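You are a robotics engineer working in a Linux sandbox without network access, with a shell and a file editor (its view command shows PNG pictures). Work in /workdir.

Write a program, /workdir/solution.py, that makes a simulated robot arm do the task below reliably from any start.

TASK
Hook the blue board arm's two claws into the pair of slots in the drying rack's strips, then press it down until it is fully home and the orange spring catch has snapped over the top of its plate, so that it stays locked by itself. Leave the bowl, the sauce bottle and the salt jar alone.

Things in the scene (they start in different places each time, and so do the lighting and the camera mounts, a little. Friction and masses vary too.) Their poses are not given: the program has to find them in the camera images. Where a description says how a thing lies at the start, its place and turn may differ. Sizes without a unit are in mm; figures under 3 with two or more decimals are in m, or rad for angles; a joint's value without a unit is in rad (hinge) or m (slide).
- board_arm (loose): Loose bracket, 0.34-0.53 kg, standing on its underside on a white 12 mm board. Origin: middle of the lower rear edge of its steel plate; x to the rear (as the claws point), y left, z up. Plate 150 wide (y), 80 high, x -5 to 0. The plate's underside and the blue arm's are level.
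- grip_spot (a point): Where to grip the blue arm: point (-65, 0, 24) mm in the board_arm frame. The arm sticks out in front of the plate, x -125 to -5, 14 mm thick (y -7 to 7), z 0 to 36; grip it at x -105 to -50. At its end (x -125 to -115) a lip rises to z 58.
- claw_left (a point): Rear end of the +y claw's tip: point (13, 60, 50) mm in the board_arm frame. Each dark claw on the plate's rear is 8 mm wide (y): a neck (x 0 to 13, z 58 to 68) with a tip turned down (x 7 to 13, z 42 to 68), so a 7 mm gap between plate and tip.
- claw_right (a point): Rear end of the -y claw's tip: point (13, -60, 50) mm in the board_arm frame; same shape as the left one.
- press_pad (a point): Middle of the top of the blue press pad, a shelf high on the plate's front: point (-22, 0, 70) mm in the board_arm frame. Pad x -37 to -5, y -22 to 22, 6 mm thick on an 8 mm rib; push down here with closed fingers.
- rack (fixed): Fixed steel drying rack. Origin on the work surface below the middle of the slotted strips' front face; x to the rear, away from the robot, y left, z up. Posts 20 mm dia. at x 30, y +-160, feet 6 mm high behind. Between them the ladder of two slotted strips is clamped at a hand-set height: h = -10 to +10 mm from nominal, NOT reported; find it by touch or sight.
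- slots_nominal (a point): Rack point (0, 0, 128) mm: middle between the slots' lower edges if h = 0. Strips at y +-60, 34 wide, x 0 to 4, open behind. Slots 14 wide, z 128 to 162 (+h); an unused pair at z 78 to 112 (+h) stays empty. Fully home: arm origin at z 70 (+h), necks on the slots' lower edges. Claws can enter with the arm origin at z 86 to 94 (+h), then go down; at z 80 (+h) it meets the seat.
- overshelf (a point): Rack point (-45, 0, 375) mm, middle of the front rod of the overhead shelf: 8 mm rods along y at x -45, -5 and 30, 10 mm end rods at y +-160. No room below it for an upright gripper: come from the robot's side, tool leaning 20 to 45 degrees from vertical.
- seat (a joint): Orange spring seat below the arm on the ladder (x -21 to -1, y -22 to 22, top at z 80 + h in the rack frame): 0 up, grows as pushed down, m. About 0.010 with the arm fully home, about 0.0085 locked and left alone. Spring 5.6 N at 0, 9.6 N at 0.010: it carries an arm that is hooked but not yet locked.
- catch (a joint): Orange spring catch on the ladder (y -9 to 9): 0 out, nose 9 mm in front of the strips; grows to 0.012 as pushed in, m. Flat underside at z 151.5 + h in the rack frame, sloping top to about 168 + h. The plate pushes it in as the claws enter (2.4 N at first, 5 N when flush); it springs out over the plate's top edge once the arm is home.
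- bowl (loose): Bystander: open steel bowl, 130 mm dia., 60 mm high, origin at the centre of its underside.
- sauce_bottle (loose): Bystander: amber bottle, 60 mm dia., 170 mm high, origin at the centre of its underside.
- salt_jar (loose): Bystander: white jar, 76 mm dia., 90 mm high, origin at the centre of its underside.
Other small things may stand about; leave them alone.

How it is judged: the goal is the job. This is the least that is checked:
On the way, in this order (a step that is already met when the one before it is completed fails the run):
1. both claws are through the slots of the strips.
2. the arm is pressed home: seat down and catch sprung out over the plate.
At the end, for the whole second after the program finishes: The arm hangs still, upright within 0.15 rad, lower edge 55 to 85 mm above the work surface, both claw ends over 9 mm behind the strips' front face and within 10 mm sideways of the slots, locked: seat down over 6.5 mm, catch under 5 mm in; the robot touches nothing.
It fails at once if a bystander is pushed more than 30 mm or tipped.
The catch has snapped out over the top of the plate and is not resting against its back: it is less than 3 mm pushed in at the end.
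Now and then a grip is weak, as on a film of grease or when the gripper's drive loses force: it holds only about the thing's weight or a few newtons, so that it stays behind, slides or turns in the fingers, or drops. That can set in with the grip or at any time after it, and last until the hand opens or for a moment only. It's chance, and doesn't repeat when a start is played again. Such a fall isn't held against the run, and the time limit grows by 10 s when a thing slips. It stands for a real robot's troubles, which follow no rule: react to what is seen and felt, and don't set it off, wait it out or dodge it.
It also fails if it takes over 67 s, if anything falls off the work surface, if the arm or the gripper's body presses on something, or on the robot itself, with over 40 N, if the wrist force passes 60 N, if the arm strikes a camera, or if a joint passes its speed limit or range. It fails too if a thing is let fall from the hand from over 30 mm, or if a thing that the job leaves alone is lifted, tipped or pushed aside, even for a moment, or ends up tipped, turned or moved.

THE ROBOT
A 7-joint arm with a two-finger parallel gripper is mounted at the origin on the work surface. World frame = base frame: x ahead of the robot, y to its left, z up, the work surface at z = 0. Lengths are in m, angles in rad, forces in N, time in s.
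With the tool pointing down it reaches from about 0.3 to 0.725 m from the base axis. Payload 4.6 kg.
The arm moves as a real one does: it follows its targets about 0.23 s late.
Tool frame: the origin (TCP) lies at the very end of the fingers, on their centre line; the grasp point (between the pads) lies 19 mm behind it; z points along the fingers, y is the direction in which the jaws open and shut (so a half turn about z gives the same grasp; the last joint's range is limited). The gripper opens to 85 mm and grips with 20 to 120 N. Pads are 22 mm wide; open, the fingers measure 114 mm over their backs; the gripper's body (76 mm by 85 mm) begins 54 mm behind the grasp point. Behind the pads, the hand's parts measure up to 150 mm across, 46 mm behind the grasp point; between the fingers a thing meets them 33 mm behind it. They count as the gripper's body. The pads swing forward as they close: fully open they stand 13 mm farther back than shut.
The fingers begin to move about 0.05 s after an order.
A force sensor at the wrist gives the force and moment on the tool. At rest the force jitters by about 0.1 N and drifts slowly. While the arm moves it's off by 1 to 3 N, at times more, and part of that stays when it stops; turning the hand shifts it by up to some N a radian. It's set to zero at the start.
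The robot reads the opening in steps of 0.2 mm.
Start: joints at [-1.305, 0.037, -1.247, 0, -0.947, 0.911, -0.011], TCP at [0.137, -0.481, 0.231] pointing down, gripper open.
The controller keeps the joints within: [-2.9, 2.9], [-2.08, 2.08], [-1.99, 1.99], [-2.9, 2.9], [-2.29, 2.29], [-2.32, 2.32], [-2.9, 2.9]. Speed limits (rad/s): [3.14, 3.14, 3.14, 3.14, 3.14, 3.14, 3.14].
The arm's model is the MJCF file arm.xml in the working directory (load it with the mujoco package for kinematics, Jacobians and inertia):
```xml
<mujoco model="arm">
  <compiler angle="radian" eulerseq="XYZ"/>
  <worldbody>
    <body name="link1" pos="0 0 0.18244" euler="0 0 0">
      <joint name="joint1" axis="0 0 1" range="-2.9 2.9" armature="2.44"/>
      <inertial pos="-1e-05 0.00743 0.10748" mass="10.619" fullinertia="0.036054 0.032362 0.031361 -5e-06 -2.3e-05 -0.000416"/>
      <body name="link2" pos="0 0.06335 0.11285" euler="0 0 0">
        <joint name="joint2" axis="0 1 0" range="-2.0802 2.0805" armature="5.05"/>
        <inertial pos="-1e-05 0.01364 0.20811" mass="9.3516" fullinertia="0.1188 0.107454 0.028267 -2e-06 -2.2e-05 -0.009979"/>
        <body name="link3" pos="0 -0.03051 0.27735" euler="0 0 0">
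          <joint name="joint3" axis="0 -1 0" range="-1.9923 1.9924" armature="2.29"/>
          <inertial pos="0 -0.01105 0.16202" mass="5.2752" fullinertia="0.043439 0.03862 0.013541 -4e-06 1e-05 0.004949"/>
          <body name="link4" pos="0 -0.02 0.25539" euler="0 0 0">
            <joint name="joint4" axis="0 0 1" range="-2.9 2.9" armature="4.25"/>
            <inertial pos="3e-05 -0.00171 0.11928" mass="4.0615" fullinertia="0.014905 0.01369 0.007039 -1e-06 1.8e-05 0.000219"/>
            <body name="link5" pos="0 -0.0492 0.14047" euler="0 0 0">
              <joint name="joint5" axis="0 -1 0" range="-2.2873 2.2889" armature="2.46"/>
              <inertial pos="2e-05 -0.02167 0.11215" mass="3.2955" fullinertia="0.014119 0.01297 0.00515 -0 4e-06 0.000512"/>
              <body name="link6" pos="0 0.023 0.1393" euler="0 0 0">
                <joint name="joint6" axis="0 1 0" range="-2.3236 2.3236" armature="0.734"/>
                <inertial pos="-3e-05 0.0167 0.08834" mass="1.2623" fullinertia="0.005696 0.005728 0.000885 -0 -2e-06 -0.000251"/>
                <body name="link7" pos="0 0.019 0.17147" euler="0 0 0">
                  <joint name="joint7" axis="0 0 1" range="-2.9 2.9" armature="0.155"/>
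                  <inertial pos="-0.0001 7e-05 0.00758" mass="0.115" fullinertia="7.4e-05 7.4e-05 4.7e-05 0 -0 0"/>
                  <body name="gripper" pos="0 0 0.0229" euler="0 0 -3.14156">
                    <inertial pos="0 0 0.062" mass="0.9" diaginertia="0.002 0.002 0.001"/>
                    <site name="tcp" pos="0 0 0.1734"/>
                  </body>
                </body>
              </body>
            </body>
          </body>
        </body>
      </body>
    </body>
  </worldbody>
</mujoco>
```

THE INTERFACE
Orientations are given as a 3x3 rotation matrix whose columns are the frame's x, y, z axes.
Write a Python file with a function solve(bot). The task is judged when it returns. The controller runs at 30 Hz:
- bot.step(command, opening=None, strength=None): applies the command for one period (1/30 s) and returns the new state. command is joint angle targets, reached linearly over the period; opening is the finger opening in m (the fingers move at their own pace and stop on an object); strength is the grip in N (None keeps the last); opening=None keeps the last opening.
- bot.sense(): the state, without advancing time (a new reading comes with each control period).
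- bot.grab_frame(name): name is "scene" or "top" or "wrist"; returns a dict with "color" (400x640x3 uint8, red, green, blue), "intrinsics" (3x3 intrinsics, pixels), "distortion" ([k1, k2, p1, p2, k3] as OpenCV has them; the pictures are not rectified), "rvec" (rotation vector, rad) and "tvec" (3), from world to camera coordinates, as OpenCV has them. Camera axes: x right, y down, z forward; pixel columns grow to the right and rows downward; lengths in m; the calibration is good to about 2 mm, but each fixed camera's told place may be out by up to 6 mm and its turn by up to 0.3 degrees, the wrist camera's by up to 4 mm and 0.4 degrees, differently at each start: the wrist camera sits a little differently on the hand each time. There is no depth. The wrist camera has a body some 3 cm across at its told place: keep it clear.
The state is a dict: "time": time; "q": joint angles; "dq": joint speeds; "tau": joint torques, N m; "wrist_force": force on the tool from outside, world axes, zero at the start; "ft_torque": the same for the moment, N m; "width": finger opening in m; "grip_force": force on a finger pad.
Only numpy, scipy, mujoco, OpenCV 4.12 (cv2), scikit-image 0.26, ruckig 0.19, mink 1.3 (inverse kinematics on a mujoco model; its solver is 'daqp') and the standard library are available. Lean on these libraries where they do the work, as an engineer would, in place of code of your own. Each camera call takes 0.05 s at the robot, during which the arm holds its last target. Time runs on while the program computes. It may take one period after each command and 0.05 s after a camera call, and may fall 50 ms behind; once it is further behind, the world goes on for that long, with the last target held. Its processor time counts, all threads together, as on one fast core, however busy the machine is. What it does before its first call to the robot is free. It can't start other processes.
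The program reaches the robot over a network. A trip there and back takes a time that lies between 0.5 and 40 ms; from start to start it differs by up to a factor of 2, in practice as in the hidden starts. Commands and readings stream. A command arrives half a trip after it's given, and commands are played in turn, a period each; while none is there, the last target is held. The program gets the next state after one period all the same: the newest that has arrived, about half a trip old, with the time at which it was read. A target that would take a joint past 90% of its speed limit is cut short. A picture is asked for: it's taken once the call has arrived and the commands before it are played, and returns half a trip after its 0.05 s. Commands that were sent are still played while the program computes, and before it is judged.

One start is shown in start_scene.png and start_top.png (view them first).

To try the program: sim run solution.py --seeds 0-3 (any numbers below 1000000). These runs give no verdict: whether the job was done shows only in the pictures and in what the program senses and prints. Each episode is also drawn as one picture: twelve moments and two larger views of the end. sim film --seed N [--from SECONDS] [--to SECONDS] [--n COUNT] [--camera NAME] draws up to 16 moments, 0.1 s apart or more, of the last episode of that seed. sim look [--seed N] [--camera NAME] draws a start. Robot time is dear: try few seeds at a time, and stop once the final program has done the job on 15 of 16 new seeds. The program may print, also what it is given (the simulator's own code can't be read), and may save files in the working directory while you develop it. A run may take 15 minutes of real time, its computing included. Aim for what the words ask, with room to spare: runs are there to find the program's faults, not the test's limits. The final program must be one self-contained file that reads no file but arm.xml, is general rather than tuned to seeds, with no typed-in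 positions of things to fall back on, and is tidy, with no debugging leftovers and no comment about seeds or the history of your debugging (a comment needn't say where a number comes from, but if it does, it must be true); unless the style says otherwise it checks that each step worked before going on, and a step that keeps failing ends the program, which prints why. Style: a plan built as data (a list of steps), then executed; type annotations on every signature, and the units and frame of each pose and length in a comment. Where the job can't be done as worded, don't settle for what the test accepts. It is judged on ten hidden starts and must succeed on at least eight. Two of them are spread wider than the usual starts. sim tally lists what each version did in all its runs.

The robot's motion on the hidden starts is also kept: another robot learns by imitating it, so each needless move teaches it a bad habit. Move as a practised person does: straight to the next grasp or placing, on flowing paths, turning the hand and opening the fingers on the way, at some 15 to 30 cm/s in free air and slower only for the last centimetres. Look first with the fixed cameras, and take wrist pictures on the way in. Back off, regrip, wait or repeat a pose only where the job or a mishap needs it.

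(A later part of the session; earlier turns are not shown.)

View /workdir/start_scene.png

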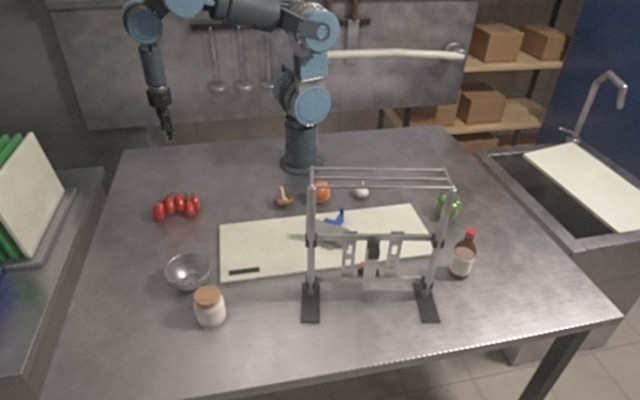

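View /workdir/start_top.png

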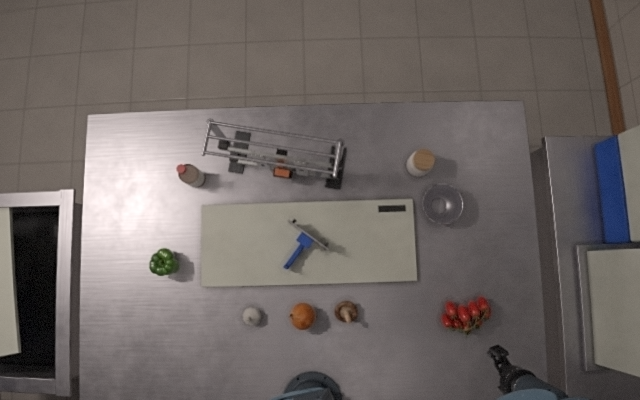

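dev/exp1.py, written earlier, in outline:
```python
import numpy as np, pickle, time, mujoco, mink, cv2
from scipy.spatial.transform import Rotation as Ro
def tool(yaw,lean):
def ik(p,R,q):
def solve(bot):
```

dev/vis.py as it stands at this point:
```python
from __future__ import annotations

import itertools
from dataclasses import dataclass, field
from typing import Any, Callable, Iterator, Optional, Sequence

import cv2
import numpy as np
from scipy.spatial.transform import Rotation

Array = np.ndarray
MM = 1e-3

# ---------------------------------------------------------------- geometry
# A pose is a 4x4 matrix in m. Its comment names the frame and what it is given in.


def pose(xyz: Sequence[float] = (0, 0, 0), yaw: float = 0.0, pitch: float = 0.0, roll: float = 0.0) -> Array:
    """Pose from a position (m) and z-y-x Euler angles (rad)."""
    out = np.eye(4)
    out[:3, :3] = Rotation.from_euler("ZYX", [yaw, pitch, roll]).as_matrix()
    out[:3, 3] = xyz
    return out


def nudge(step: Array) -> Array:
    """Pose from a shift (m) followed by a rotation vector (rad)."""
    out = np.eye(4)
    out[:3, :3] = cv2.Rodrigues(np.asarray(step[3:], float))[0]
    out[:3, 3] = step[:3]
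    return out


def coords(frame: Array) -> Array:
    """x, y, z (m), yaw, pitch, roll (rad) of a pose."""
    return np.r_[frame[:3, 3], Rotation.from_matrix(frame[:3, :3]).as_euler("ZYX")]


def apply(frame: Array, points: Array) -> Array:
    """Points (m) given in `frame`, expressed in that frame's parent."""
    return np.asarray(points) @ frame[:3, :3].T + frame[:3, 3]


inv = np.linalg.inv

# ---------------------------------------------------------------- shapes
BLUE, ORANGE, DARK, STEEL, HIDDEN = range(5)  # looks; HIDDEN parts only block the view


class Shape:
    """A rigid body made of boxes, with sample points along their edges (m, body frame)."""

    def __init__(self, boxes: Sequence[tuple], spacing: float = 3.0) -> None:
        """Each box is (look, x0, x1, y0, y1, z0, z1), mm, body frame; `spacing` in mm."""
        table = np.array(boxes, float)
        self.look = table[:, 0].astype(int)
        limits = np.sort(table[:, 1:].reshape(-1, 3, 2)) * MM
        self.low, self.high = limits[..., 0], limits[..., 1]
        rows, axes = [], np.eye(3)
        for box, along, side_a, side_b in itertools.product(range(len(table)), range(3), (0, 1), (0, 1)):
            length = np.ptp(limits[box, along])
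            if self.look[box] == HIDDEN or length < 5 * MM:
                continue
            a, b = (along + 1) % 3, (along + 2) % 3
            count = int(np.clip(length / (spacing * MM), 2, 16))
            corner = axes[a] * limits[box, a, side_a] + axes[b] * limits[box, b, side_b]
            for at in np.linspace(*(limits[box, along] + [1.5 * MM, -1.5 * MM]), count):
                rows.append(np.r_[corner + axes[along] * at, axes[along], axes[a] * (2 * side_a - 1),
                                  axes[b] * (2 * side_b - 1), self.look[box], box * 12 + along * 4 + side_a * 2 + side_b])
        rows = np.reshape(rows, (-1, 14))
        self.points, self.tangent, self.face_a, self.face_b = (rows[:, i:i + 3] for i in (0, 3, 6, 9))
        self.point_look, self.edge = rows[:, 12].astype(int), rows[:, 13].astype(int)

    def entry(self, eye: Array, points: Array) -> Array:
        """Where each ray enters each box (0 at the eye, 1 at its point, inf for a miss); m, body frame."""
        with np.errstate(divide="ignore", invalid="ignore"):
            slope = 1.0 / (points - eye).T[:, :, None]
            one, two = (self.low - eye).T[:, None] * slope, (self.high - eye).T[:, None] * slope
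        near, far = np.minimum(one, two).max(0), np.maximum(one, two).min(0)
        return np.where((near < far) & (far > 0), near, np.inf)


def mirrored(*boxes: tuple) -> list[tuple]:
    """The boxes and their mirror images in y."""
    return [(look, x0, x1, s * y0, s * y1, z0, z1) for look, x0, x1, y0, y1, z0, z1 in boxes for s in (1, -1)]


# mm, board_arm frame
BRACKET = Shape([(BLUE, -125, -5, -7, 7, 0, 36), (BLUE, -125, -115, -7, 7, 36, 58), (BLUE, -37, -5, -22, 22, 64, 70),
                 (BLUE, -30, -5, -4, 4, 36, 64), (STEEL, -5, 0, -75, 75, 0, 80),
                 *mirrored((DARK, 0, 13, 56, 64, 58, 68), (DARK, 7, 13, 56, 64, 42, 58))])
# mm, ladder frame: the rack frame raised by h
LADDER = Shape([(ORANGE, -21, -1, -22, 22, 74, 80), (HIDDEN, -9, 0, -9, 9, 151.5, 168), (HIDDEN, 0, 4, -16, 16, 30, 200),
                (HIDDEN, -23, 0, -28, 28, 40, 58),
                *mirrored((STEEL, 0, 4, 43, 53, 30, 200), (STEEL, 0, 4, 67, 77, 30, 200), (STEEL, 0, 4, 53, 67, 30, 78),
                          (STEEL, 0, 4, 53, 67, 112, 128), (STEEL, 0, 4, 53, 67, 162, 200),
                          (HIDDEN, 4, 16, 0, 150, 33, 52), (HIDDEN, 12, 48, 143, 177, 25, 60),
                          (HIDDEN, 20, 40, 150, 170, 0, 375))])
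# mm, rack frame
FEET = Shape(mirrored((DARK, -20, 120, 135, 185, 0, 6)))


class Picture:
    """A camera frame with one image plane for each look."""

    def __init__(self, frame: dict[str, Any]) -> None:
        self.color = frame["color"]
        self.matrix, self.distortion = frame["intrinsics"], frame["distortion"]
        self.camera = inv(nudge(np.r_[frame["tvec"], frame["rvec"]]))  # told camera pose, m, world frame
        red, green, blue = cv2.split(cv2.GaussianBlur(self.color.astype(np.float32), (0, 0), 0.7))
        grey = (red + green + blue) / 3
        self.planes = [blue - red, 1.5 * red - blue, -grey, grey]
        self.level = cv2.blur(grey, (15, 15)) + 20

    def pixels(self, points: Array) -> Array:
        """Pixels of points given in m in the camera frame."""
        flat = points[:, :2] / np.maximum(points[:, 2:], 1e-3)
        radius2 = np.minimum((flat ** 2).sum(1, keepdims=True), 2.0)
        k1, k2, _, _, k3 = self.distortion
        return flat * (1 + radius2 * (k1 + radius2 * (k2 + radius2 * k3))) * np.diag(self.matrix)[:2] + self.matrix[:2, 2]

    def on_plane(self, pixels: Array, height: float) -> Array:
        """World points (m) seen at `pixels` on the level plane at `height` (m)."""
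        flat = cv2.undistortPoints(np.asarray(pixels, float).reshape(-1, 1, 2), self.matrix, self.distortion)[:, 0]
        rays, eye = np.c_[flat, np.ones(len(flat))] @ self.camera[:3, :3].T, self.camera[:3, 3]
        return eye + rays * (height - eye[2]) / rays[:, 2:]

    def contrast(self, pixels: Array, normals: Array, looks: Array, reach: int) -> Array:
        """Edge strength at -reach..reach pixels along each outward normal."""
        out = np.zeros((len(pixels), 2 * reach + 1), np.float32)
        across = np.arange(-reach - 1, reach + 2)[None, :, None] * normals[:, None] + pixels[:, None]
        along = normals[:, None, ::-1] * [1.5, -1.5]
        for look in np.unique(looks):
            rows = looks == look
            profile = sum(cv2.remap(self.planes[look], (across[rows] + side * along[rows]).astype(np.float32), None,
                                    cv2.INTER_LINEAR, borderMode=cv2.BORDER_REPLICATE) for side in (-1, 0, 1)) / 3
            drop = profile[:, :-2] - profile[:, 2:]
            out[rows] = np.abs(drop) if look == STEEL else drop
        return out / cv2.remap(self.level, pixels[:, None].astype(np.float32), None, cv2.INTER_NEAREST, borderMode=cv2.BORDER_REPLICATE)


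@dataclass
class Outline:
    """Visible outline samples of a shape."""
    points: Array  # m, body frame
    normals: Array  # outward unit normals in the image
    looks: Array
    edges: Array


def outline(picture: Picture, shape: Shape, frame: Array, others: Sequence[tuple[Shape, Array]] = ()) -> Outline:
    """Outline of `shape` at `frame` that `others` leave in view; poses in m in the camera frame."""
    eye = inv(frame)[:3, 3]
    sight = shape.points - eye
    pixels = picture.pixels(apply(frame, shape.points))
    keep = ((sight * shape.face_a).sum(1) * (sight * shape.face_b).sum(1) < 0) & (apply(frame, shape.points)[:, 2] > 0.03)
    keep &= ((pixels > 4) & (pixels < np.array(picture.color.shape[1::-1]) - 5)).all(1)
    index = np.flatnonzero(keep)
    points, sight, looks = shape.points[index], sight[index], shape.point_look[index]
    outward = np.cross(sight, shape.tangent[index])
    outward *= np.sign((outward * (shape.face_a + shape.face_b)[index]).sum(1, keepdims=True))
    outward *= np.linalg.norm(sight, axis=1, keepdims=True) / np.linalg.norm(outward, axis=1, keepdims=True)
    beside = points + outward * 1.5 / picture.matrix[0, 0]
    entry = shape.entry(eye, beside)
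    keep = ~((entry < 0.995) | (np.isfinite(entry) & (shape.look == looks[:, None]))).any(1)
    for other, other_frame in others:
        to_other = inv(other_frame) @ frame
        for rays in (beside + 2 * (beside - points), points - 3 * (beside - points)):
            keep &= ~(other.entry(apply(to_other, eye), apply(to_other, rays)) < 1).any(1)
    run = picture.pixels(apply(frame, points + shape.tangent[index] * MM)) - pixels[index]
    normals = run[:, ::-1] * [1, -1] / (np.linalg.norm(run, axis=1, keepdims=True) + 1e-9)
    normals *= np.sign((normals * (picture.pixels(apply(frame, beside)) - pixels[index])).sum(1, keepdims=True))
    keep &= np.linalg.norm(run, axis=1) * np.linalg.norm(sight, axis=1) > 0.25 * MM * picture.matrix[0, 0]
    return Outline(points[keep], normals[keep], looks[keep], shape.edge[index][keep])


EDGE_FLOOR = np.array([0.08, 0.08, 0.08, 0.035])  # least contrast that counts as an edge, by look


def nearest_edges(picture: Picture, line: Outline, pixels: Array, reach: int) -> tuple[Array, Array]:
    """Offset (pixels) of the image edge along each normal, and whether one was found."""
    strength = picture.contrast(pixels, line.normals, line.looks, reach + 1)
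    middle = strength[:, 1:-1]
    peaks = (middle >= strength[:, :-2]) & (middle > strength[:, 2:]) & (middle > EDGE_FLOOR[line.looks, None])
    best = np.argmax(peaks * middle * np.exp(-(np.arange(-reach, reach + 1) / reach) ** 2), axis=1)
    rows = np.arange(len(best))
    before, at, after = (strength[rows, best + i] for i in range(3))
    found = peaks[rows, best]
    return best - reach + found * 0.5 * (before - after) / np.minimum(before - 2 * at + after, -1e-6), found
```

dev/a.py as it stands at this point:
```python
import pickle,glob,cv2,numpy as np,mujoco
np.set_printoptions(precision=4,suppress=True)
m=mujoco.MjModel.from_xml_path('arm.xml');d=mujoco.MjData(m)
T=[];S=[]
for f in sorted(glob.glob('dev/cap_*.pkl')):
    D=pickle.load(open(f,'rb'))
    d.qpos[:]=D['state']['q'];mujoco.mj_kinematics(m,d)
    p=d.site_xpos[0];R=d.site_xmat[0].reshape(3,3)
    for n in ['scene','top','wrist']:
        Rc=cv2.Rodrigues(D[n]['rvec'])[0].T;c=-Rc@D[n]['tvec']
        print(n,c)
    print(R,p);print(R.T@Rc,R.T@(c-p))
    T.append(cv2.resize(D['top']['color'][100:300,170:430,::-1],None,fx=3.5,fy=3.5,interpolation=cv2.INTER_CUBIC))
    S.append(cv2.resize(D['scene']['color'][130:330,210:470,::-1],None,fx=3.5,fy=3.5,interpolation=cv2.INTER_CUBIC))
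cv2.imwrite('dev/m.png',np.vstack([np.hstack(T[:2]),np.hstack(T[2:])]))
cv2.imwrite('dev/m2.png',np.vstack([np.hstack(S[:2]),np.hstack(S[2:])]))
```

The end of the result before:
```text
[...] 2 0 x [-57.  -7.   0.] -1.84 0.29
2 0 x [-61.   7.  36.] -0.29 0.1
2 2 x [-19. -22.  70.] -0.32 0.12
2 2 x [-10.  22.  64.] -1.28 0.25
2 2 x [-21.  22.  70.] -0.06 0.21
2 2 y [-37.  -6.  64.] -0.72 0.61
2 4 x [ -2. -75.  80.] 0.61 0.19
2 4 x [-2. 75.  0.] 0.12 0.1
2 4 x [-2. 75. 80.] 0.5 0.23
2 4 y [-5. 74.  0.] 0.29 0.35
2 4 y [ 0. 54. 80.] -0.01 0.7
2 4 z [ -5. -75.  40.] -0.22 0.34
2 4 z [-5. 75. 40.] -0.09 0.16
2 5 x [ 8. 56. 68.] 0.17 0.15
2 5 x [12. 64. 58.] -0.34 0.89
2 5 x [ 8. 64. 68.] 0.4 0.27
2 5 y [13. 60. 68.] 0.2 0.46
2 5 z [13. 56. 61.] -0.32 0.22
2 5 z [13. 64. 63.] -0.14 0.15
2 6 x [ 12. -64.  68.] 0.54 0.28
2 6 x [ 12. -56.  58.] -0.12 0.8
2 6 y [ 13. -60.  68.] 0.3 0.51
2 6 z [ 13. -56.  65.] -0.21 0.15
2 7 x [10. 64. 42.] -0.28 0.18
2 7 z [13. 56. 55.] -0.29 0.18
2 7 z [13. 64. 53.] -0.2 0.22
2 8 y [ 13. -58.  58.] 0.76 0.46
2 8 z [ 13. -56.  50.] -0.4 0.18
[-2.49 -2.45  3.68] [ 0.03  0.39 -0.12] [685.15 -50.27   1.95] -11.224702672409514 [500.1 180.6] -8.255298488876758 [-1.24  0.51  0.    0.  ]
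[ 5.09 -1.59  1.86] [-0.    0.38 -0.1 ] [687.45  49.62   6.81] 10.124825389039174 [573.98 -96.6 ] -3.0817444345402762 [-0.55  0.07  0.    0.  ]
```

```bash
cd /workdir; cat > dev/ik.py <<'E'
import sys,time;sys.path.insert(0,'dev')
from exp1 import *
np.set_printoptions(precision=2,suppress=True,linewidth=150)
post2=mink.PostureTask(m,np.array([0,1,2,1.5,1,1,0])*1e-3,gain=.1);post2.set_target(np.array([0,0,-1.4,0,-1.4,0,0]))
q0=np.array([-1.305, 0.037, -1.247, 0, -0.947, 0.911, -0.011])
for x,y,z,yaw in [(.38,0,.02,0),(.38,0,.02,.7),(.33,0,.12,.7),(.33,0,.2,0),(.4,.2,.02,-.7),(.4,-.2,.02,.7),(.55,.2,.02,.7),(.55,0,.02,0),(.63,0,.1,.3),(.7,.15,.1,-.4),(.42,0,.02,1.3)]:
    q=q0.copy();q[0]=np.arctan2(y,x);cfg.update(q)
    task.set_target(mink.SE3.from_rotation_and_translation(mink.SO3.from_matrix(tool(yaw,.43)),np.array([x,y,z])))
    t=time.time()
    for i in range(200):
        cfg.integrate_inplace(mink.solve_ik(cfg,[task,post2],1,'daqp',1e-2 if i<30 else 1e-7),1)
    print(x,y,z,yaw,cfg.q,np.abs(task.compute_error(cfg)).max().round(5),(time.time()-t)/.2, cfg.data.xpos[[3,5,6]].ravel())
E
python dev/ik.py
```

```text
0.38 0 0.02 0 [-0.03 -0.02 -1.99  0.02 -2.29 -1.54 -0.04] 0.01209 0.4232323169708252 [-0.    0.03  0.57  0.36 -0.05  0.42  0.23 -0.02  0.36]
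0.38 0 0.02 0.7 [-0.59 -0.16 -1.99  0.44 -1.82 -0.6  -1.43] 0.0 0.35262107849121094 [-0.02  0.05  0.57  0.26 -0.21  0.45  0.25 -0.11  0.35]
0.33 0 0.12 0.7 [-0.69 -0.47 -1.95  0.42 -1.96 -0.38 -1.37] 0.0 0.3477180004119873 [-0.08  0.11  0.54  0.19 -0.2   0.56  0.2  -0.11  0.45]
0.33 0 0.2 0 [-0.05 -0.74 -1.86  0.02 -1.97 -0.38 -0.04] 0.0 0.3400874137878418 [-0.19  0.04  0.5   0.17 -0.04  0.67  0.18 -0.02  0.53]
0.4 0.2 0.02 -0.7 [ 0.94  0.19 -1.62 -0.44 -1.56 -0.18  1.74] 0.0 0.3360557556152344 [0.   0.06 0.57 0.29 0.34 0.49 0.3  0.29 0.36]
0.4 -0.2 0.02 0.7 [-0.97  0.18 -1.62  0.43 -1.57 -0.16 -1.76] 0.0 0.3319072723388672 [ 0.05 -0.02  0.57  0.22 -0.37  0.46  0.27 -0.31  0.35]
0.55 0.2 0.02 0.7 [ 0.14  0.19 -1.58  0.26 -1.36 -0.34 -0.66] 0.0 0.34760236740112305 [0.05 0.04 0.57 0.44 0.03 0.48 0.43 0.08 0.35]
0.55 0 0.02 0 [-0.02  0.07 -1.7   0.01 -1.45 -0.51 -0.02] 0.0 0.34566760063171387 [ 0.02  0.03  0.57  0.41 -0.04  0.49  0.4  -0.02  0.35]
0.63 0 0.1 0.3 [-0.16  0.17 -1.4   0.2  -1.27 -0.08 -0.5 ] 0.0 0.34626126289367676 [ 0.05  0.02  0.57  0.43 -0.11  0.56  0.48 -0.06  0.43]
0.7 0.15 0.1 -0.4 [ 0.41  0.44 -1.15 -0.32 -0.93  0.34  0.86] 0.0 0.3460574150085449 [0.1  0.08 0.55 0.49 0.17 0.55 0.57 0.19 0.44]
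0.42 0 0.02 1.3 [-0.53  0.18 -1.62  0.42 -1.6  -0.13 -1.89] 0.0 0.35197019577026367 [ 0.06  0.    0.57  0.36 -0.24  0.46  0.37 -0.16  0.35]
```

```bash
cd /workdir; cat > solution.py <<'E'
"""Hook the board arm (here: the bracket) into the drying rack and press it home.

Units are m, rad, N and s unless a comment says mm. A pose is a 4x4 matrix. Frames:
  world    the robot's base frame
  bracket  the board_arm frame of the task
  rack     the rack frame of the task; `ladder` is the same frame raised by h
  hand     origin at the grasp point, parallel to the bracket frame in the planned grasp

The top camera gives rough poses. Wrist pictures taken on the way refine them, together with the
wrist camera's mounting error, by fitting box models to image edges. The last millimetres are felt.
"""
from __future__ import annotations

import itertools
from dataclasses import dataclass
from typing import Any, Callable, Optional, Sequence

import cv2
import mink
import mujoco
import numpy as np
import ruckig
from scipy.interpolate import BPoly
from scipy.optimize import approx_fprime
from scipy.spatial.transform import Rotation

Array = np.ndarray
MM = 1e-3
DEG = np.pi / 180
PERIOD = 1 / 30
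inv = np.linalg.inv


class Mishap(Exception):
    """A step did not work."""


# ---------------------------------------------------------------------------- geometry

def pose(xyz: Sequence[float] = (0, 0, 0), yaw: float = 0.0, pitch: float = 0.0, roll: float = 0.0) -> Array:
    """Pose from a position (m) and z-y-x Euler angles (rad) in its parent frame."""
    out = np.eye(4)
    out[:3, :3] = Rotation.from_euler("ZYX", [yaw, pitch, roll]).as_matrix()
    out[:3, 3] = xyz
    return out


def coords(frame: Array) -> Array:
    """x, y, z (m) and yaw, pitch, roll (rad) of a pose in its parent frame."""
    return np.r_[frame[:3, 3], Rotation.from_matrix(frame[:3, :3]).as_euler("ZYX")]


def nudge(step: Array) -> Array:
    """Pose from a position (m) and a rotation vector (rad) in its parent frame."""
    out = np.eye(4)
    out[:3, :3] = cv2.Rodrigues(np.asarray(step[3:], float))[0]
    out[:3, 3] = step[:3]
    return out


def apply(frame: Array, points: Array) -> Array:
    """Points (m) given in `frame`, expressed in that frame's parent."""
    return np.asarray(points) @ frame[:3, :3].T + frame[:3, 3]


LEAN = 24 * DEG  # tool from vertical: clears the shelf, and the palm clears the bracket's lip
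TOOL_AXIS = np.array([np.sin(LEAN), 0, -np.cos(LEAN)])  # along the fingers, hand frame
TCP = pose(0.019 * TOOL_AXIS, pitch=-LEAN, roll=np.pi)  # m, hand frame
GRASP = pose((-0.058, 0, 0.025))  # hand pose, m, bracket frame
BOARD_TOP = 0.012  # m, world z
ENTRY_Z, SEAT_Z, HOME_Z = 0.090, 0.080, 0.070  # bracket origin, m, ladder frame

# ---------------------------------------------------------------------------- shapes

BLUE, ORANGE, DARK, STEEL, HIDDEN = range(5)  # looks of a box; HIDDEN ones only block the view


class Shape:
    """A rigid body made of boxes, with sample points along their edges (m, body frame)."""

    def __init__(self, boxes: Sequence[tuple], last_x: float = np.inf) -> None:
        """A box is (look, x0, x1, y0, y1, z0, z1); none is sampled behind `last_x`; mm, body frame."""
        table = np.array(boxes, float)
        self.look = table[:, 0].astype(int)
        limits = np.sort(table[:, 1:].reshape(-1, 3, 2)) * MM
        self.low, self.high = limits[..., 0], limits[..., 1]
        rows, axes = [], np.eye(3)
        edges = itertools.product(range(len(table)), range(3), (0, 1), (0, 1))
        for edge, (box, along, side_a, side_b) in enumerate(edges):
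            length = np.ptp(limits[box, along])
            if self.look[box] == HIDDEN or length < 5.5 * MM:
                continue
            a, b = (along + 1) % 3, (along + 2) % 3
            corner = axes[a] * limits[box, a, side_a] + axes[b] * limits[box, b, side_b]
            ends = limits[box, along] + [1.5 * MM, -1.5 * MM]
            for at in np.linspace(*ends, int(np.clip(length / (3 * MM), 2, 16))):
                rows.append(np.r_[corner + axes[along] * at, axes[along], axes[a] * (2 * side_a - 1),
                                  axes[b] * (2 * side_b - 1), self.look[box], edge])
        rows = np.reshape(rows, (-1, 14))
        rows = rows[rows[:, 0] < last_x * MM]
        self.points, self.tangent, self.face_a, self.face_b = (rows[:, i:i + 3] for i in (0, 3, 6, 9))
        self.point_look, self.edge = rows[:, 12].astype(int), rows[:, 13].astype(int)

    def entry(self, eye: Array, points: Array) -> Array:
        """Where each ray enters each box: 0 at the eye, 1 at its point, inf for a miss (m, body frame)."""
        with np.errstate(divide="ignore", invalid="ignore"):
            slope = 1.0 / (points - eye).T[:, :, None]
            one, two = (self.low - eye).T[:, None] * slope, (self.high - eye).T[:, None] * slope
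        near, far = np.minimum(one, two).max(0), np.maximum(one, two).min(0)
        return np.where((near < far) & (far > 0), near, np.inf)


def mirrored(*boxes: tuple) -> list[tuple]:
    """The boxes and their mirror images in y."""
    return [(look, x0, x1, s * y0, s * y1, z0, z1) for look, x0, x1, y0, y1, z0, z1 in boxes for s in (1, -1)]


def fingers(opening: float) -> Shape:
    """What the fingers hide at `opening` (m); boxes in mm, tool frame."""
    half = opening / MM / 2
    return Shape(mirrored((HIDDEN, -14, 14, half - 3, half + 18, -55, 2), (HIDDEN, -23, 23, 0, 78, -90, -48)))


# mm, bracket frame: arm, lip, press pad, rib, plate, claws
BRACKET = Shape([(BLUE, -125, -5, -7, 7, 0, 36), (BLUE, -125, -115, -7, 7, 36, 58),
                 (BLUE, -37, -5, -22, 22, 64, 70), (BLUE, -30, -5, -4, 4, 36, 64), (STEEL, -5, 0, -75, 75, 0, 80),
                 *mirrored((DARK, 0, 13, 56, 64, 58, 68), (DARK, 7, 13, 56, 64, 42, 58))])
# mm, ladder frame: seat, catch, middle strip, seat housing, slotted strips, lower bar, clamps, posts
LADDER = Shape([(ORANGE, -21, -1, -22, 22, 71, 80), (HIDDEN, -9, 0, -9, 9, 151.5, 168),
                (HIDDEN, 0, 4, -16, 16, 30, 200), (HIDDEN, -23, 0, -28, 28, 40, 58),
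                *mirrored((STEEL, 0, 4, 43, 53, 30, 200), (STEEL, 0, 4, 67, 77, 30, 200),
                          (STEEL, 0, 4, 53, 67, 30, 78), (STEEL, 0, 4, 53, 67, 112, 128),
                          (STEEL, 0, 4, 53, 67, 162, 200), (HIDDEN, 4, 16, 0, 150, 33, 52),
                          (HIDDEN, 12, 48, 143, 177, 25, 60), (HIDDEN, 20, 40, 150, 170, 0, 375))], last_x=2)
# mm, rack frame
FEET = Shape(mirrored((DARK, -19.5, 119.5, 135.5, 184.5, 0, 6)))

# ---------------------------------------------------------------------------- pictures

EDGE_FLOOR = np.array([0.06, 0.08, 0.08, 0.035])  # least contrast that counts as an edge, by look


@dataclass
class Outline:
    """The samples on a shape's outline that a camera can see."""
    points: Array  # m, body frame
    normals: Array  # outward unit normals in the image
    looks: Array
    edges: Array  # which box edge each sample lies on


class Picture:
    """A camera frame, with an image plane for each look."""

    def __init__(self, frame: dict[str, Any]) -> None:
        self.matrix, self.distortion = frame["intrinsics"], frame["distortion"]
        self.camera = inv(nudge(np.r_[frame["tvec"], frame["rvec"]]))  # told camera pose, m, world frame
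        self.size = np.array(frame["color"].shape[1::-1])
        red, green, blue = cv2.split(cv2.GaussianBlur(frame["color"].astype(np.float32), (0, 0), 0.7))
        grey = (red + green + blue) / 3
        self.red, self.green, self.blue = red, green, blue
        self.planes = [blue - red, 1.5 * red - blue, -grey, grey]
        self.level = cv2.blur(grey, (15, 15)) + 20

    def pixels(self, points: Array) -> Array:
        """Pixels of points given in m in the camera frame."""
        flat = points[:, :2] / np.maximum(points[:, 2:], MM)
        r2 = np.minimum((flat ** 2).sum(1, keepdims=True), 2.0)
        k1, k2, _, _, k3 = self.distortion
        return flat * (1 + r2 * (k1 + r2 * (k2 + r2 * k3))) * self.matrix[0, 0] + self.matrix[:2, 2]

    def on_plane(self, pixels: Array, height: float) -> Array:
        """World points (m) seen at `pixels` on the level plane at world z = `height` (m)."""
        flat = cv2.undistortPoints(np.asarray(pixels, float).reshape(-1, 1, 2), self.matrix, self.distortion)[:, 0]
        rays, eye = np.c_[flat, np.ones(len(flat))] @ self.camera[:3, :3].T, self.camera[:3, 3]
        return eye + rays * (height - eye[2]) / rays[:, 2:]

    def mask(self, look: int) -> Array:
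        """Which pixels are BLUE or ORANGE."""
        if look == BLUE:
            return (self.blue > 1.3 * self.red + 4) & (self.blue > 1.25 * self.green + 3)
        return (self.red > 1.5 * self.blue + 8) & (self.red > 1.25 * self.green) & (self.green > 0.95 * self.blue)

    def blobs(self, look: int, height: float) -> list[tuple[Array, float]]:
        """Centre (m, world frame) and area (m^2) of each patch of a look, taken to lie at `height` (m)."""
        mask = cv2.morphologyEx(self.mask(look).astype(np.uint8), cv2.MORPH_CLOSE, np.ones((3, 3)))
        _, _, stats, centres = cv2.connectedComponentsWithStats(mask)
        pixel = (self.camera[2, 3] - height) / self.matrix[0, 0]  # m
        return [(self.on_plane(centre, height)[0], area * pixel ** 2)
                for centre, area in zip(centres[1:], stats[1:, cv2.CC_STAT_AREA]) if area > 15]

    def outline(self, shape: Shape, frame: Array, others: Sequence[tuple[Shape, Array]] = ()) -> Outline:
        """Outline of `shape` at `frame` that `others` leave in view; poses in m in the camera frame."""
        eye = inv(frame)[:3, 3]
        sight, seen = shape.points - eye, apply(frame, shape.points)
        pixels = self.pixels(seen)
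        on_rim = (sight * shape.face_a).sum(1) * (sight * shape.face_b).sum(1) < 0
        index = np.flatnonzero(on_rim & (seen[:, 2] > 0.03) & ((pixels > 4) & (pixels < self.size - 5)).all(1))
        points, sight, looks, pixels = shape.points[index], sight[index], shape.point_look[index], pixels[index]
        pixel = np.linalg.norm(sight, axis=1, keepdims=True) / self.matrix[0, 0]  # m
        outward = np.cross(sight, shape.tangent[index])
        outward *= np.sign((outward * (shape.face_a + shape.face_b)[index]).sum(1, keepdims=True))
        outward *= pixel / np.linalg.norm(outward, axis=1, keepdims=True)
        entry = shape.entry(eye, points + 1.5 * outward)
        keep = ~((entry < 0.995) | (np.isfinite(entry) & (shape.look == looks[:, None]))).any(1)
        for (other, other_frame), margin in itertools.product(others, (-4, 4)):
            to_other = inv(other_frame) @ frame
            keep &= ~(other.entry(apply(to_other, eye), apply(to_other, points + margin * outward)) < 1).any(1)
        run = self.pixels(apply(frame, points + shape.tangent[index] * pixel)) - pixels
        length = np.linalg.norm(run, axis=1, keepdims=True) + 1e-9
        normals = run[:, ::-1] * [1, -1] / length
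        normals *= np.sign((normals * (self.pixels(apply(frame, points + outward)) - pixels)).sum(1, keepdims=True))
        keep &= length[:, 0] > 0.25
        return Outline(points[keep], normals[keep], looks[keep], shape.edge[index][keep])

    def contrast(self, line: Outline, pixels: Array, reach: int) -> Array:
        """Edge strength at -reach..reach pixels along each normal, in units of the look's floor."""
        def sample(plane: Array, at: Array) -> Array:
            return cv2.remap(plane, at.astype(np.float32), None, cv2.INTER_LINEAR, borderMode=cv2.BORDER_REPLICATE)

        out = np.zeros((len(pixels), 2 * reach + 1))
        across = pixels[:, None] + np.arange(-reach - 1, reach + 2)[:, None] * line.normals[:, None]
        along = line.normals[:, None, ::-1] * [1, -1]
        for look in np.unique(line.looks):
            rows = line.looks == look
            profile = sum(sample(self.planes[look], across[rows] + side * along[rows]) for side in (-1, 0, 1)) / 3
            drop = (profile[:, :-2] - profile[:, 2:]) / sample(self.level, across[rows, 1:-1]) / EDGE_FLOOR[look]
            out[rows] = np.abs(drop) if look == STEEL else drop
        return out

    def nearest_edges(self, line: Outline, pixels: Array, reach: int) -> tuple[Array, Array]:
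        """The image edge within `reach` pixels along each normal, and whether there is one."""
        strength = self.contrast(line, pixels, reach + 1)
        middle = strength[:, 1:-1]
        peaks = (middle >= strength[:, :-2]) & (middle > strength[:, 2:]) & (middle > 1)
        best = np.argmax(peaks * middle * np.exp(-(np.arange(-reach, reach + 1) / reach) ** 2), axis=1)
        rows = np.arange(len(best))
        before, at, after = (strength[rows, best + i] for i in range(3))
        found = peaks[rows, best]
        offset = best - reach + found * 0.5 * (before - after) / np.minimum(before - 2 * at + after, -1e-6)
        return pixels + line.normals * offset[:, None], found

    def best_shift(self, line: Outline, pixels: Array, reach: int) -> tuple[Array, float]:
        """The image shift, up to `reach` pixels, that best lays the outline on edges, and its score, 0 to 1."""
        if len(pixels) == 0:
            return np.zeros(2), 0.0
        stride, span = 1 + reach // 10, int(1.5 * reach) + 1
        strength = np.clip(self.contrast(line, pixels, span) / 4, 0, 1)
        strength *= np.where(line.looks == STEEL, 0.3, 1.0)[:, None]
        strength = cv2.dilate(strength, np.ones((1, 2 * (stride // 2) + 1)))
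        steps = np.arange(-reach, reach + 1, stride)
        shifts = np.stack(np.meshgrid(steps, steps), -1).reshape(-1, 2)
        columns = np.rint(line.normals @ shifts.T).astype(int) + span
        scores = np.take_along_axis(strength, columns, 1).mean(0)
        return shifts[scores.argmax()], float(scores.max())


def joined(lines: Sequence[Outline]) -> Outline:
    """Several outlines as one."""
    return Outline(*(np.concatenate([getattr(line, name) for line in lines])
                     for name in ("points", "normals", "looks", "edges")))


def match(picture: Picture, parts: Sequence[tuple[Shape, Array]], reach: int) -> float:
    """How well shapes at poses (m, camera frame) lie on the picture's edges, 0 to 1."""
    lines = [picture.outline(shape, frame) for shape, frame in parts]
    pixels = np.concatenate([picture.pixels(apply(frame, line.points)) for line, (_, frame) in zip(lines, parts)])
    return picture.best_shift(joined(lines), pixels, reach)[1]


# ---------------------------------------------------------------------------- estimation

CAMERA_PART, BRACKET_PART, RACK_PART = slice(0, 7), slice(7, 13), slice(13, 17)
CAMERA_SPREAD = np.array([1.5 * MM] * 3 + [0.25 * DEG] * 3 + [0.005])  # shift, turn, relative focal length
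STANDING_SPREAD = np.array([10 * MM, 10 * MM, 0.3 * MM, 0.2 * DEG, 0.2 * DEG, 4 * DEG])  # bracket frame
RACK_SPREAD = np.array([10 * MM, 10 * MM, 6 * MM, 3 * DEG])  # x, y, h, yaw
EDGE_NOISE = 0.6  # pixels, for a whole edge


class Scene:
    """Joint estimate of the wrist camera's errors, the bracket's pose and the rack's pose."""

    def __init__(self) -> None:
        self.camera_error = np.zeros(7)  # shift (m) and turn (rad) in the told camera frame, focal length
        self.bracket = np.eye(4)  # m; hand frame while held, else world frame
        self.held = False
        self.rack = np.zeros(4)  # x, y (m, world frame), h (m), yaw (rad)
        self.covariance = np.diag(np.r_[CAMERA_SPREAD, STANDING_SPREAD, RACK_SPREAD] ** 2)

    @property
    def ladder(self) -> Array:
        """Ladder pose, m, world frame."""
        return pose(self.rack[:3], self.rack[3])

    def forget(self, part: slice, spread: Array) -> None:
        """Treat a part of the estimate as known only to `spread`."""
        self.covariance[part] = self.covariance[:, part] = 0
        self.covariance[part, part] = np.diag(spread ** 2)

    def loosen(self, part: slice, spread: Array) -> None:
        """Allow for a part of the scene having moved by about `spread`."""
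        self.covariance[part, part] += np.diag(spread ** 2)

    def placed(self, change: Array, camera: Array, hand: Array) -> dict[Shape, Array]:
        """Poses in the camera frame (m) with `change` applied; told camera and hand poses in the world frame."""
        error, rack = self.camera_error + change[CAMERA_PART], self.rack + change[RACK_PART]
        view = np.diag([1 + error[6], 1 + error[6], 1, 1]) @ inv(camera @ nudge(error[:6]))
        bracket = self.bracket @ nudge(change[BRACKET_PART])
        return {BRACKET: view @ (hand @ bracket if self.held else bracket),
                LADDER: view @ nudge(np.r_[rack[:3], 0, 0, rack[3]]),
                FEET: view @ nudge(np.r_[rack[:2], 0, 0, 0, rack[3]])}

    def fit(self, picture: Picture, shapes: Sequence[Shape], search: int = 0, hand: Array = np.eye(4),
            blockers: Sequence[tuple[Shape, Array]] = (), least: float = 0.5) -> float:
        """Update the estimate from the outlines of `shapes`, sought up to `search` pixels away.

        `hand` and the poses of `blockers` are in m in the world frame. Returns the share of the
        outline that lies on image edges; below `least` the estimate is left as it was.
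        """
        change, prior = np.zeros(17), inv(self.covariance)
        blockers = [(shape, inv(picture.camera) @ frame) for shape, frame in blockers]

        def project(trial: Array) -> Array:
            frames = self.placed(trial, picture.camera, hand)
            return picture.pixels(np.concatenate([apply(frames[s], l.points) for s, l in zip(shapes, lines)]))

        for stage, reach in enumerate((0, 6, 4, 3, 2) if search else (4, 3, 2)):
            if stage in (0, 2):
                frames = self.placed(change, picture.camera, hand)
                lines = [picture.outline(s, frames[s], [o for o in frames.items() if o[0] is not s] + blockers)
                         for s in shapes]
                line = joined(lines)
                if len(line.points) < 20:
                    return 0.0
                slope = approx_fprime(change, lambda trial: (project(trial) * line.normals).sum(1), 1e-6)
                share = 1 / np.bincount(line.edges)[line.edges].clip(5)
            pixels = project(change)
            if reach:
                target, found = picture.nearest_edges(line, pixels, reach)
            else:
                target, found = pixels + picture.best_shift(line, pixels, search)[0], np.ones(len(pixels), bool)
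            miss = ((target - pixels) * line.normals).sum(1) + slope @ change
            for _ in range(4):
                left = miss - slope @ change
                weight = found * share / EDGE_NOISE ** 2 / (1 + (left / (0.4 * (reach or 100))) ** 2)
                if reach > 4:
                    weight *= np.where(line.looks == STEEL, 0.1, 1.0)
                information = prior + slope.T @ (weight[:, None] * slope)
                change = np.linalg.solve(information, slope.T @ (weight * miss))
        agreed = found & (np.abs(miss - slope @ change) < 1.5)
        quality = float(np.average(agreed, weights=np.where(line.looks == STEEL, 0.3, 1.0)))
        if quality >= least:
            self.camera_error, self.rack = self.camera_error + change[CAMERA_PART], self.rack + change[RACK_PART]
            self.bracket = self.bracket @ nudge(change[BRACKET_PART])
            self.covariance = inv(information)
        return quality

    def survey(self, picture: Picture) -> None:
        """Find the standing bracket and the rack in the top camera's picture."""
        view = inv(picture.camera)

        def patches(look: int, height: float, least: float, most: float) -> list[Array]:
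            """Centres (m, world frame) of the patches within reach whose area is in the range (mm^2)."""
            return [centre for centre, area in picture.blobs(look, height)
                    if least < area / MM ** 2 < most and 0.33 < np.hypot(*centre[:2]) < 0.95 and centre[0] > 0.3]

        blue_middle = pose((0.05, 0, -0.05))  # bracket pose, m, from the middle of its blue parts
        brackets = [pose(centre, yaw) @ blue_middle for centre in patches(BLUE, BOARD_TOP + 0.05, 500, 6000)
                    for yaw in np.arange(-180, 180, 8) * DEG]
        racks = [pose(centre, yaw) @ pose((0.011, 0, -SEAT_Z)) for centre in patches(ORANGE, SEAT_Z, 400, 2200)
                 for yaw in np.arange(-48, 49, 3) * DEG]
        if not brackets or not racks:
            raise Mishap("the top camera does not show the blue arm and the orange seat")
        self.bracket = max(brackets, key=lambda at: match(picture, [(BRACKET, view @ at)], 6))
        self.rack = coords(max(racks, key=lambda at: match(picture, [(LADDER, view @ at), (FEET, view @ at)], 4)))[:4]
        self.forget(CAMERA_PART, CAMERA_SPREAD / 100)
        self.forget(RACK_PART, RACK_SPREAD * [1, 1, 0.01, 1])
        quality = (self.fit(picture, [BRACKET], 6, least=0.3), self.fit(picture, [LADDER, FEET], 4, least=0.2))
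        print("survey", quality, coords(self.bracket), self.rack)
        self.forget(CAMERA_PART, CAMERA_SPREAD)
        self.forget(BRACKET_PART, STANDING_SPREAD)
        self.forget(RACK_PART, RACK_SPREAD)


# ---------------------------------------------------------------------------- motion

class Robot:
    """Moves the hand frame along curves, by differential inverse kinematics."""

    def __init__(self, bot: Any) -> None:
        model = mujoco.MjModel.from_xml_path("arm.xml")
        self.model, self.data = model, mujoco.MjData(model)
        self.configuration = mink.Configuration(model)
        self.reach = mink.FrameTask("tcp", "site", position_cost=1.0, orientation_cost=0.3)
        self.posture = mink.PostureTask(model, np.array([0, 1, 2, 1.5, 1, 1, 0]) * 1e-3, gain=0.01)
        self.posture.set_target(np.array([0, 0, -1.4, 0, -1.4, 0, 0]))
        self.limits = [mink.ConfigurationLimit(model, gain=0.3, min_distance_from_limits=0.02),
                       mink.VelocityLimit(model, {model.joint(i).name: 1.2 for i in range(model.njnt)})]
        self.bot, self.state = bot, bot.sense()
        self.configuration.update(self.state["q"])
        self.target = self.hand  # commanded hand pose, m, world frame
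        self.speed = 0.0  # m/s along the path
        self.opening, self.strength = 0.085, 110.0  # m, N
        self.force_zero = np.zeros(3)
        self.camera: Optional[Array] = None  # told wrist camera pose, m, hand frame

    @property
    def hand(self) -> Array:
        """Measured hand pose, m, world frame."""
        self.data.qpos[:] = self.state["q"]
        mujoco.mj_kinematics(self.model, self.data)
        tcp = np.eye(4)
        tcp[:3, :3], tcp[:3, 3] = self.data.site_xmat[0].reshape(3, 3), self.data.site_xpos[0]
        return tcp @ inv(TCP)

    @property
    def force(self) -> Array:
        """Force on the tool since the last taring, N, world axes."""
        return self.state["wrist_force"] - self.force_zero

    def tare(self) -> None:
        self.force_zero = np.array(self.state["wrist_force"])

    def picture(self, name: str) -> Picture:
        return Picture(self.bot.grab_frame(name))

    def command(self, hand: Array) -> None:
        """Aim at a hand pose (m, world frame) for one period."""
        self.target = hand
        self.reach.set_target(mink.SE3.from_matrix(hand @ TCP))
        for _ in range(2):
            velocity = mink.solve_ik(self.configuration, [self.reach, self.posture], PERIOD, "daqp", 1e-7,
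                                     limits=self.limits)
            self.configuration.integrate_inplace(velocity, PERIOD)
        self.state = self.bot.step(self.configuration.q, self.opening, self.strength)

    def hold(self, seconds: float, until: Callable[[], bool] = lambda: False) -> None:
        """Keep the present target for `seconds`, or less if `until` comes true."""
        self.speed = 0.0
        for _ in range(round(seconds / PERIOD)):
            self.command(self.target)
            if until():
                return

    def follow(self, path: Callable[[], Sequence[Array]], speed: float, end_speed: float = 0.0,
               watch: Callable[[float], bool] = lambda left: False) -> bool:
        """Follow the Bezier curve through the hand poses `path()` (m, world frame) at `speed` (m/s).

        The path is asked for anew each period, so it tracks the estimates. `watch` gets the
        distance left (m) and ends the move by returning True, which is then also the result.
        """
        def controls() -> Array:
            rows = np.array([start] + [coords(frame) for frame in path()])
            rows[:, 3] = np.unwrap(rows[:, 3])
            return rows

        start = coords(self.target)
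        points = controls()
        grid = np.linspace(0, 1, 200)
        steps = np.diff(BPoly(points[:, None], [0, 1])(grid), axis=0) * [1, 1, 1, 0.2, 0.2, 0.2]
        arc = np.r_[0, np.cumsum(np.linalg.norm(steps, axis=1) + 1e-9)]  # m; a radian counts as 0.2 m
        timing, now, then = ruckig.Ruckig(1, PERIOD), ruckig.InputParameter(1), ruckig.OutputParameter(1)
        now.current_position, now.current_velocity = [0.0], [self.speed]
        now.target_position, now.target_velocity = [arc[-1]], [end_speed]
        now.max_velocity, now.max_acceleration, now.max_jerk = [speed], [0.7], [6.0]
        while True:
            moving = timing.update(now, then) == ruckig.Result.Working
            then.pass_to_input(now)
            done, self.speed = (then.new_position[0], then.new_velocity[0]) if moving else (arc[-1], end_speed)
            points += 0.3 * (controls() - points)
            at = BPoly(points[:, None], [0, 1])(np.interp(done, arc, grid))
            self.command(pose(at[:3], *at[3:]))
            if watch(arc[-1] - done):
                self.speed = 0.0
                return True
            if not moving:
                return False


# ---------------------------------------------------------------------------- the job

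class Job:
    def __init__(self, bot: Any) -> None:
        self.robot, self.scene = Robot(bot), Scene()

    def look(self, shapes: Sequence[Shape], search: int = 0) -> float:
        robot, scene = self.robot, self.scene
        picture = robot.picture("wrist")
        hand = picture.camera @ inv(robot.camera)
        blockers = [(fingers(robot.state["width"]), hand @ TCP)]
        if scene.held:
            scene.loosen(BRACKET_PART, np.array([0.3 * MM, 0.05 * MM, 0.3 * MM, 0.05 * DEG, 0.3 * DEG, 0.05 * DEG]))
            q = scene.fit(picture, [BRACKET], 0, hand, blockers)
            print("  inhand", round(q, 2), (coords(inv(scene.bracket)) * [1e3, 1e3, 1e3, 57.3, 57.3, 57.3]).round(2))
        q = scene.fit(picture, shapes, search, hand, blockers) if shapes else 0
        print("  look", round(robot.state["time"], 2), round(q, 2), (coords(scene.bracket) * [1e3, 1e3, 1e3, 57.3, 57.3, 57.3]).round(2), (scene.rack * [1e3, 1e3, 1e3, 57.3]).round(2), (scene.camera_error * [1e3, 1e3, 1e3, 57.3, 57.3, 57.3, 100]).round(2))
        return q

    def looks(self, *marks: tuple) -> Callable[[float], bool]:
        todo = list(marks)

        def watch(left: float) -> bool:
            if todo and left <= todo[0][0]:
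                self.look(*todo.pop(0)[1:])
            return False
        return watch

    def at_rack(self, x: float, z: float) -> Array:
        return self.scene.ladder @ pose((x, 0, z)) @ inv(self.scene.bracket)

    def run(self) -> None:
        robot, scene = self.robot, self.scene
        scene.survey(robot.picture("top"))
        robot.camera = inv(robot.hand) @ robot.picture("wrist").camera
        start = robot.target
        robot.opening = 0.05

        def above(d: float) -> Array:
            return scene.bracket @ GRASP @ pose(-d * TOOL_AXIS)
        a, b = coords(start), coords(above(0.2))
        mid = (a + b) / 2
        mid[:2] *= 0.52 / np.hypot(*mid[:2])
        robot.follow(lambda: [pose(mid[:3], *mid[3:]), above(0.2), above(0.2), above(0.08)], 0.3, 0.15, self.looks((0.05, [BRACKET], 30)))
        robot.follow(lambda: [above(0.04), above(0.02), above(0)], 0.15, 0, self.looks((0.065, [BRACKET], 6)))
        robot.hold(0.2)
        robot.opening = 0.0
        robot.hold(1.0, lambda: robot.state["grip_force"] > 60)
        print("grip", robot.state["time"], robot.state["width"], robot.state["grip_force"])
        held = coords(inv(robot.hand) @ scene.bracket)
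        print("held", held)
        scene.bracket, scene.held = pose(held[:3] * [1, 0, 1], 0, held[4], 0), True
        scene.loosen(BRACKET_PART, np.array([1 * MM, 0, 0.5 * MM, 0, 0.3 * DEG, 0]))
        c = scene.covariance
        for i, s in ((8, 0.3 * MM), (10, 0.2 * DEG), (12, 0.2 * DEG)):
            c[i] = c[:, i] = 0
            c[i, i] = s * s
        picture = robot.picture("wrist")
        print("first", scene.fit(picture, [BRACKET], 20, picture.camera @ inv(robot.camera), [(fingers(0.014), robot.hand @ TCP)]))
        start = robot.target
        x = np.clip(coords(inv(scene.ladder) @ start @ scene.bracket)[0], -0.13, -0.09)
        robot.follow(lambda: [pose((0, 0, 0.06)) @ start, self.at_rack(x, ENTRY_Z + 0.005), self.at_rack(x, ENTRY_Z + 0.005), self.at_rack(-0.065, ENTRY_Z + 0.005)], 0.22, 0.05, self.looks((0.0, [LADDER, FEET], 40)))
        robot.follow(lambda: [self.at_rack(-0.04, ENTRY_Z), self.at_rack(-0.03, ENTRY_Z), self.at_rack(-0.022, ENTRY_Z)], 0.05, 0.012, self.looks((0.03, [LADDER, FEET], 10), (0.01, [LADDER, FEET], 0)))
        robot.tare()

        def felt() -> Array:
            return scene.ladder[:3, :3].T @ robot.force

        def trace(name: str, limit: Callable[[], bool]) -> Callable[[float], bool]:
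            def watch(left: float) -> bool:
                print(name, round(robot.state["time"], 2), (coords(inv(scene.ladder) @ robot.target @ scene.bracket)[:3] * 1e3).round(1), (coords(inv(scene.ladder) @ robot.hand @ scene.bracket)[:3] * 1e3).round(2), felt().round(1), robot.state["ft_torque"].round(2), robot.state["grip_force"], robot.state["width"])
                return limit()
            return watch
        robot.follow(lambda: [self.at_rack(0.003, ENTRY_Z)], 0.012, 0, trace("in", lambda: felt()[0] < -9))
        x = coords(inv(scene.ladder) @ robot.hand @ scene.bracket)[0] - 0.001
        robot.command(self.at_rack(x, ENTRY_Z))
        robot.follow(lambda: [self.at_rack(x, HOME_Z - 0.004)], 0.012, 0, trace("dn", lambda: felt()[2] > 17))
        robot.target = robot.hand
        robot.hold(0.4, lambda: trace("hold", lambda: False)(0))
        self.look([])
        robot.opening = 0.04
        robot.hold(0.3)
        scene.bracket, scene.held = robot.hand @ scene.bracket, False
        start = robot.target
        robot.follow(lambda: [start @ pose(-0.07 * TOOL_AXIS)], 0.2)
        robot.hold(0.3)
        scene.loosen(BRACKET_PART, np.array([2 * MM, 1 * MM, 3 * MM, 0.5 * DEG, 2 * DEG, 0.5 * DEG]))
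        self.look([BRACKET], 8)
        print("end", coords(inv(scene.ladder) @ scene.bracket) * [1e3, 1e3, 1e3, 57.3, 57.3, 57.3])


def solve(bot: Any) -> None:
    np.set_printoptions(suppress=True, precision=4, linewidth=200)
    Job(bot).run()
E
cat > dev/t1.py <<'E'
import sys,pickle,glob,time;sys.path.insert(0,'.')
from solution import *
np.set_printoptions(suppress=True,precision=4)
for f in sorted(glob.glob('dev/cap_*.pkl')):
    D=pickle.load(open(f,'rb'));t=time.process_time();s=Scene();p=Picture(D['top']);s.survey(p);print(time.process_time()-t)
    print([(c.round(2),round(a*1e6)) for c,a in p.blobs(BLUE,.06)],[(c.round(2),round(a*1e6)) for c,a in p.blobs(ORANGE,.08)])
for k in (0,1):
    t,sc,o,l=pickle.load(open(f'dev/e1_{k}.pkl','rb'))
    s=Scene();s.survey(Picture(t))
    for i in (1,2,3,8,9,10,11):
        t0=time.process_time();p=Picture(o[i][0]);t1=time.process_time()
        q=s.fit(p,[BRACKET] if i<4 else [LADDER,FEET],30 if i in(1,8) else 0)
        print(i,round(q,2),round(t1-t0,3),round(time.process_time()-t1,3),coords(s.bracket)[[0,1,3]],s.rack,s.camera_error)
E
OMP_NUM_THREADS=1 OPENBLAS_NUM_THREADS=1 python dev/t1.py
```

```text
survey (0.9686013320647002, 0.9488721804511278) [ 0.5716  0.0398  0.012  -0.3228 -0.0001  0.0002] [ 0.6735 -0.0277  0.     -0.1661]
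0.49485823100000004
[(array([ 0.62, -0.96,  0.06]), 30376), (array([0.53, 0.05, 0.06]), 2380)] [(array([0.7 , 0.43, 0.08]), 415), (array([ 0.66, -0.03,  0.08]), 1469), (array([ 0.56, -0.42,  0.08]), 2091), (array([0.27, 0.02, 0.08]), 4812), (array([ 0.26, -0.47,  0.08]), 10514), (array([ 0.28, -0.11,  0.08]), 1814)]
survey (0.9585296889726672, 1.0) [ 0.5019  0.1817  0.012  -0.1491 -0.      0.0002] [ 0.6866 -0.0512  0.     -0.1976]
0.4203259159999999
[(array([ 0.61, -0.97,  0.06]), 34065), (array([0.45, 0.19, 0.06]), 2561)] [(array([ 0.75, -0.39,  0.08]), 683), (array([ 0.68, -0.05,  0.08]), 1313), (array([ 0.58, -0.44,  0.08]), 2102), (array([0.27, 0.02, 0.08]), 4541), (array([ 0.26, -0.47,  0.08]), 10121), (array([ 0.28, -0.11,  0.08]), 1304)]
survey (0.9293478260869564, 0.9492424242424242) [ 0.5959 -0.054   0.012   0.0486 -0.0002  0.0001] [ 0.6955 -0.0903  0.      0.0335]
0.2761893630000001
[(array([ 0.61, -0.99,  0.06]), 24802), (array([ 0.56, -0.06,  0.06]), 2071)] [(array([ 0.68, -0.09,  0.08]), 1309), (array([0.68, 0.41, 0.08]), 400), (array([0.27, 0.01, 0.08]), 4646), (array([ 0.28, -0.11,  0.08]), 1382), (array([ 0.26, -0.47,  0.08]), 10738)]
survey (0.9761686526122823, 0.9265151515151515) [ 0.5718 -0.0864  0.012  -0.05    0.0001 -0.    ] [0.6839 0.0603 0.     0.1779]
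0.42984599899999987
[(array([ 0.61, -0.96,  0.06]), 27657), (array([ 0.53, -0.08,  0.06]), 2277)] [(array([ 0.7 , -0.34,  0.08]), 854), (array([0.68, 0.06, 0.08]), 1362), (array([ 0.54, -0.41,  0.08]), 940), (array([0.27, 0.03, 0.08]), 4458), (array([ 0.26, -0.46,  0.08]), 10079), (array([ 0.28, -0.1 ,  0.08]), 1509)]
survey (0.9396795475966069, 0.9924812030075187) [ 0.502   0.1818  0.012  -0.1483 -0.0001  0.0002] [ 0.6866 -0.0512  0.     -0.1978]
1 0.83 0.009 0.024 [ 0.4971  0.1803 -0.1464] [ 0.6866 -0.0512  0.     -0.1978] [-0.     -0.0001  0.0001  0.0007  0.0011 -0.0001  0.0005]
2 0.95 0.008 0.021 [ 0.498   0.1792 -0.1469] [ 0.6866 -0.0512  0.     -0.1978] [-0.0001 -0.0001  0.0002  0.0032  0.0037  0.0005  0.0008]
3 0.81 0.005 0.022 [ 0.4985  0.1791 -0.1474] [ 0.6866 -0.0512  0.     -0.1978] [-0.0001 -0.0001  0.0001  0.0046  0.0042  0.0001  0.001 ]
8 0.96 0.007 0.029 [ 0.4983  0.1787 -0.1444] [ 0.683  -0.052   0.0025 -0.1959] [-0.0001 -0.      0.0002  0.0041  0.0061 -0.003   0.0006]
9 0.98 0.006 0.025 [ 0.4984  0.1787 -0.1438] [ 0.683  -0.0519  0.0029 -0.1947] [-0.0002 -0.0001  0.0005  0.0041  0.0065 -0.0036 -0.0004]
10 0.96 0.007 0.025 [ 0.4985  0.1787 -0.1437] [ 0.6831 -0.052   0.0029 -0.1947] [-0.0002 -0.0002  0.0007  0.0041  0.0067 -0.0037 -0.0011]
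11 0.94 0.007 0.023 [ 0.4985  0.1786 -0.1439] [ 0.6831 -0.0521  0.003  -0.1947] [-0.0002 -0.0003  0.0008  0.0039  0.0071 -0.0035 -0.0014]
survey (0.9789184234647111, 0.9265151515151515) [ 0.5717 -0.0865  0.012  -0.0503  0.     -0.    ] [0.6837 0.0603 0.     0.1778]
1 0.84 0.005 0.022 [ 0.5722 -0.0896 -0.0538] [0.6837 0.0603 0.     0.1778] [-0.0001  0.      0.      0.0002  0.0008 -0.0002  0.0003]
2 0.86 0.007 0.019 [ 0.5729 -0.0905 -0.0538] [0.6837 0.0603 0.     0.1778] [-0.0001  0.      0.0001  0.0018  0.0034  0.0004  0.0004]
3 0.76 0.008 0.019 [ 0.5735 -0.0909 -0.0543] [0.6837 0.0603 0.     0.1778] [-0.0001  0.      0.0001  0.0034  0.0046  0.0006  0.0006]
8 0.94 0.008 0.024 [ 0.5732 -0.0909 -0.0534] [0.6855 0.055  0.007  0.1752] [-0.0002  0.0002  0.0001  0.0031  0.0051 -0.0003  0.0011]
9 0.94 0.007 0.02 [ 0.5729 -0.0909 -0.0535] [0.685  0.0549 0.0074 0.1749] [-0.0004  0.0005  0.0002  0.0029  0.0055 -0.0002  0.0006]
10 0.93 0.008 0.021 [ 0.5729 -0.0909 -0.0535] [0.6849 0.0548 0.0074 0.1748] [-0.0004  0.0005  0.0003  0.0029  0.0057 -0.0002  0.0002]
11 0.92 0.007 0.019 [ 0.5729 -0.0909 -0.0535] [0.6849 0.0548 0.0074 0.1748] [-0.0004  0.0005  0.0004  0.003   0.0058 -0.0002  0.0002]
```

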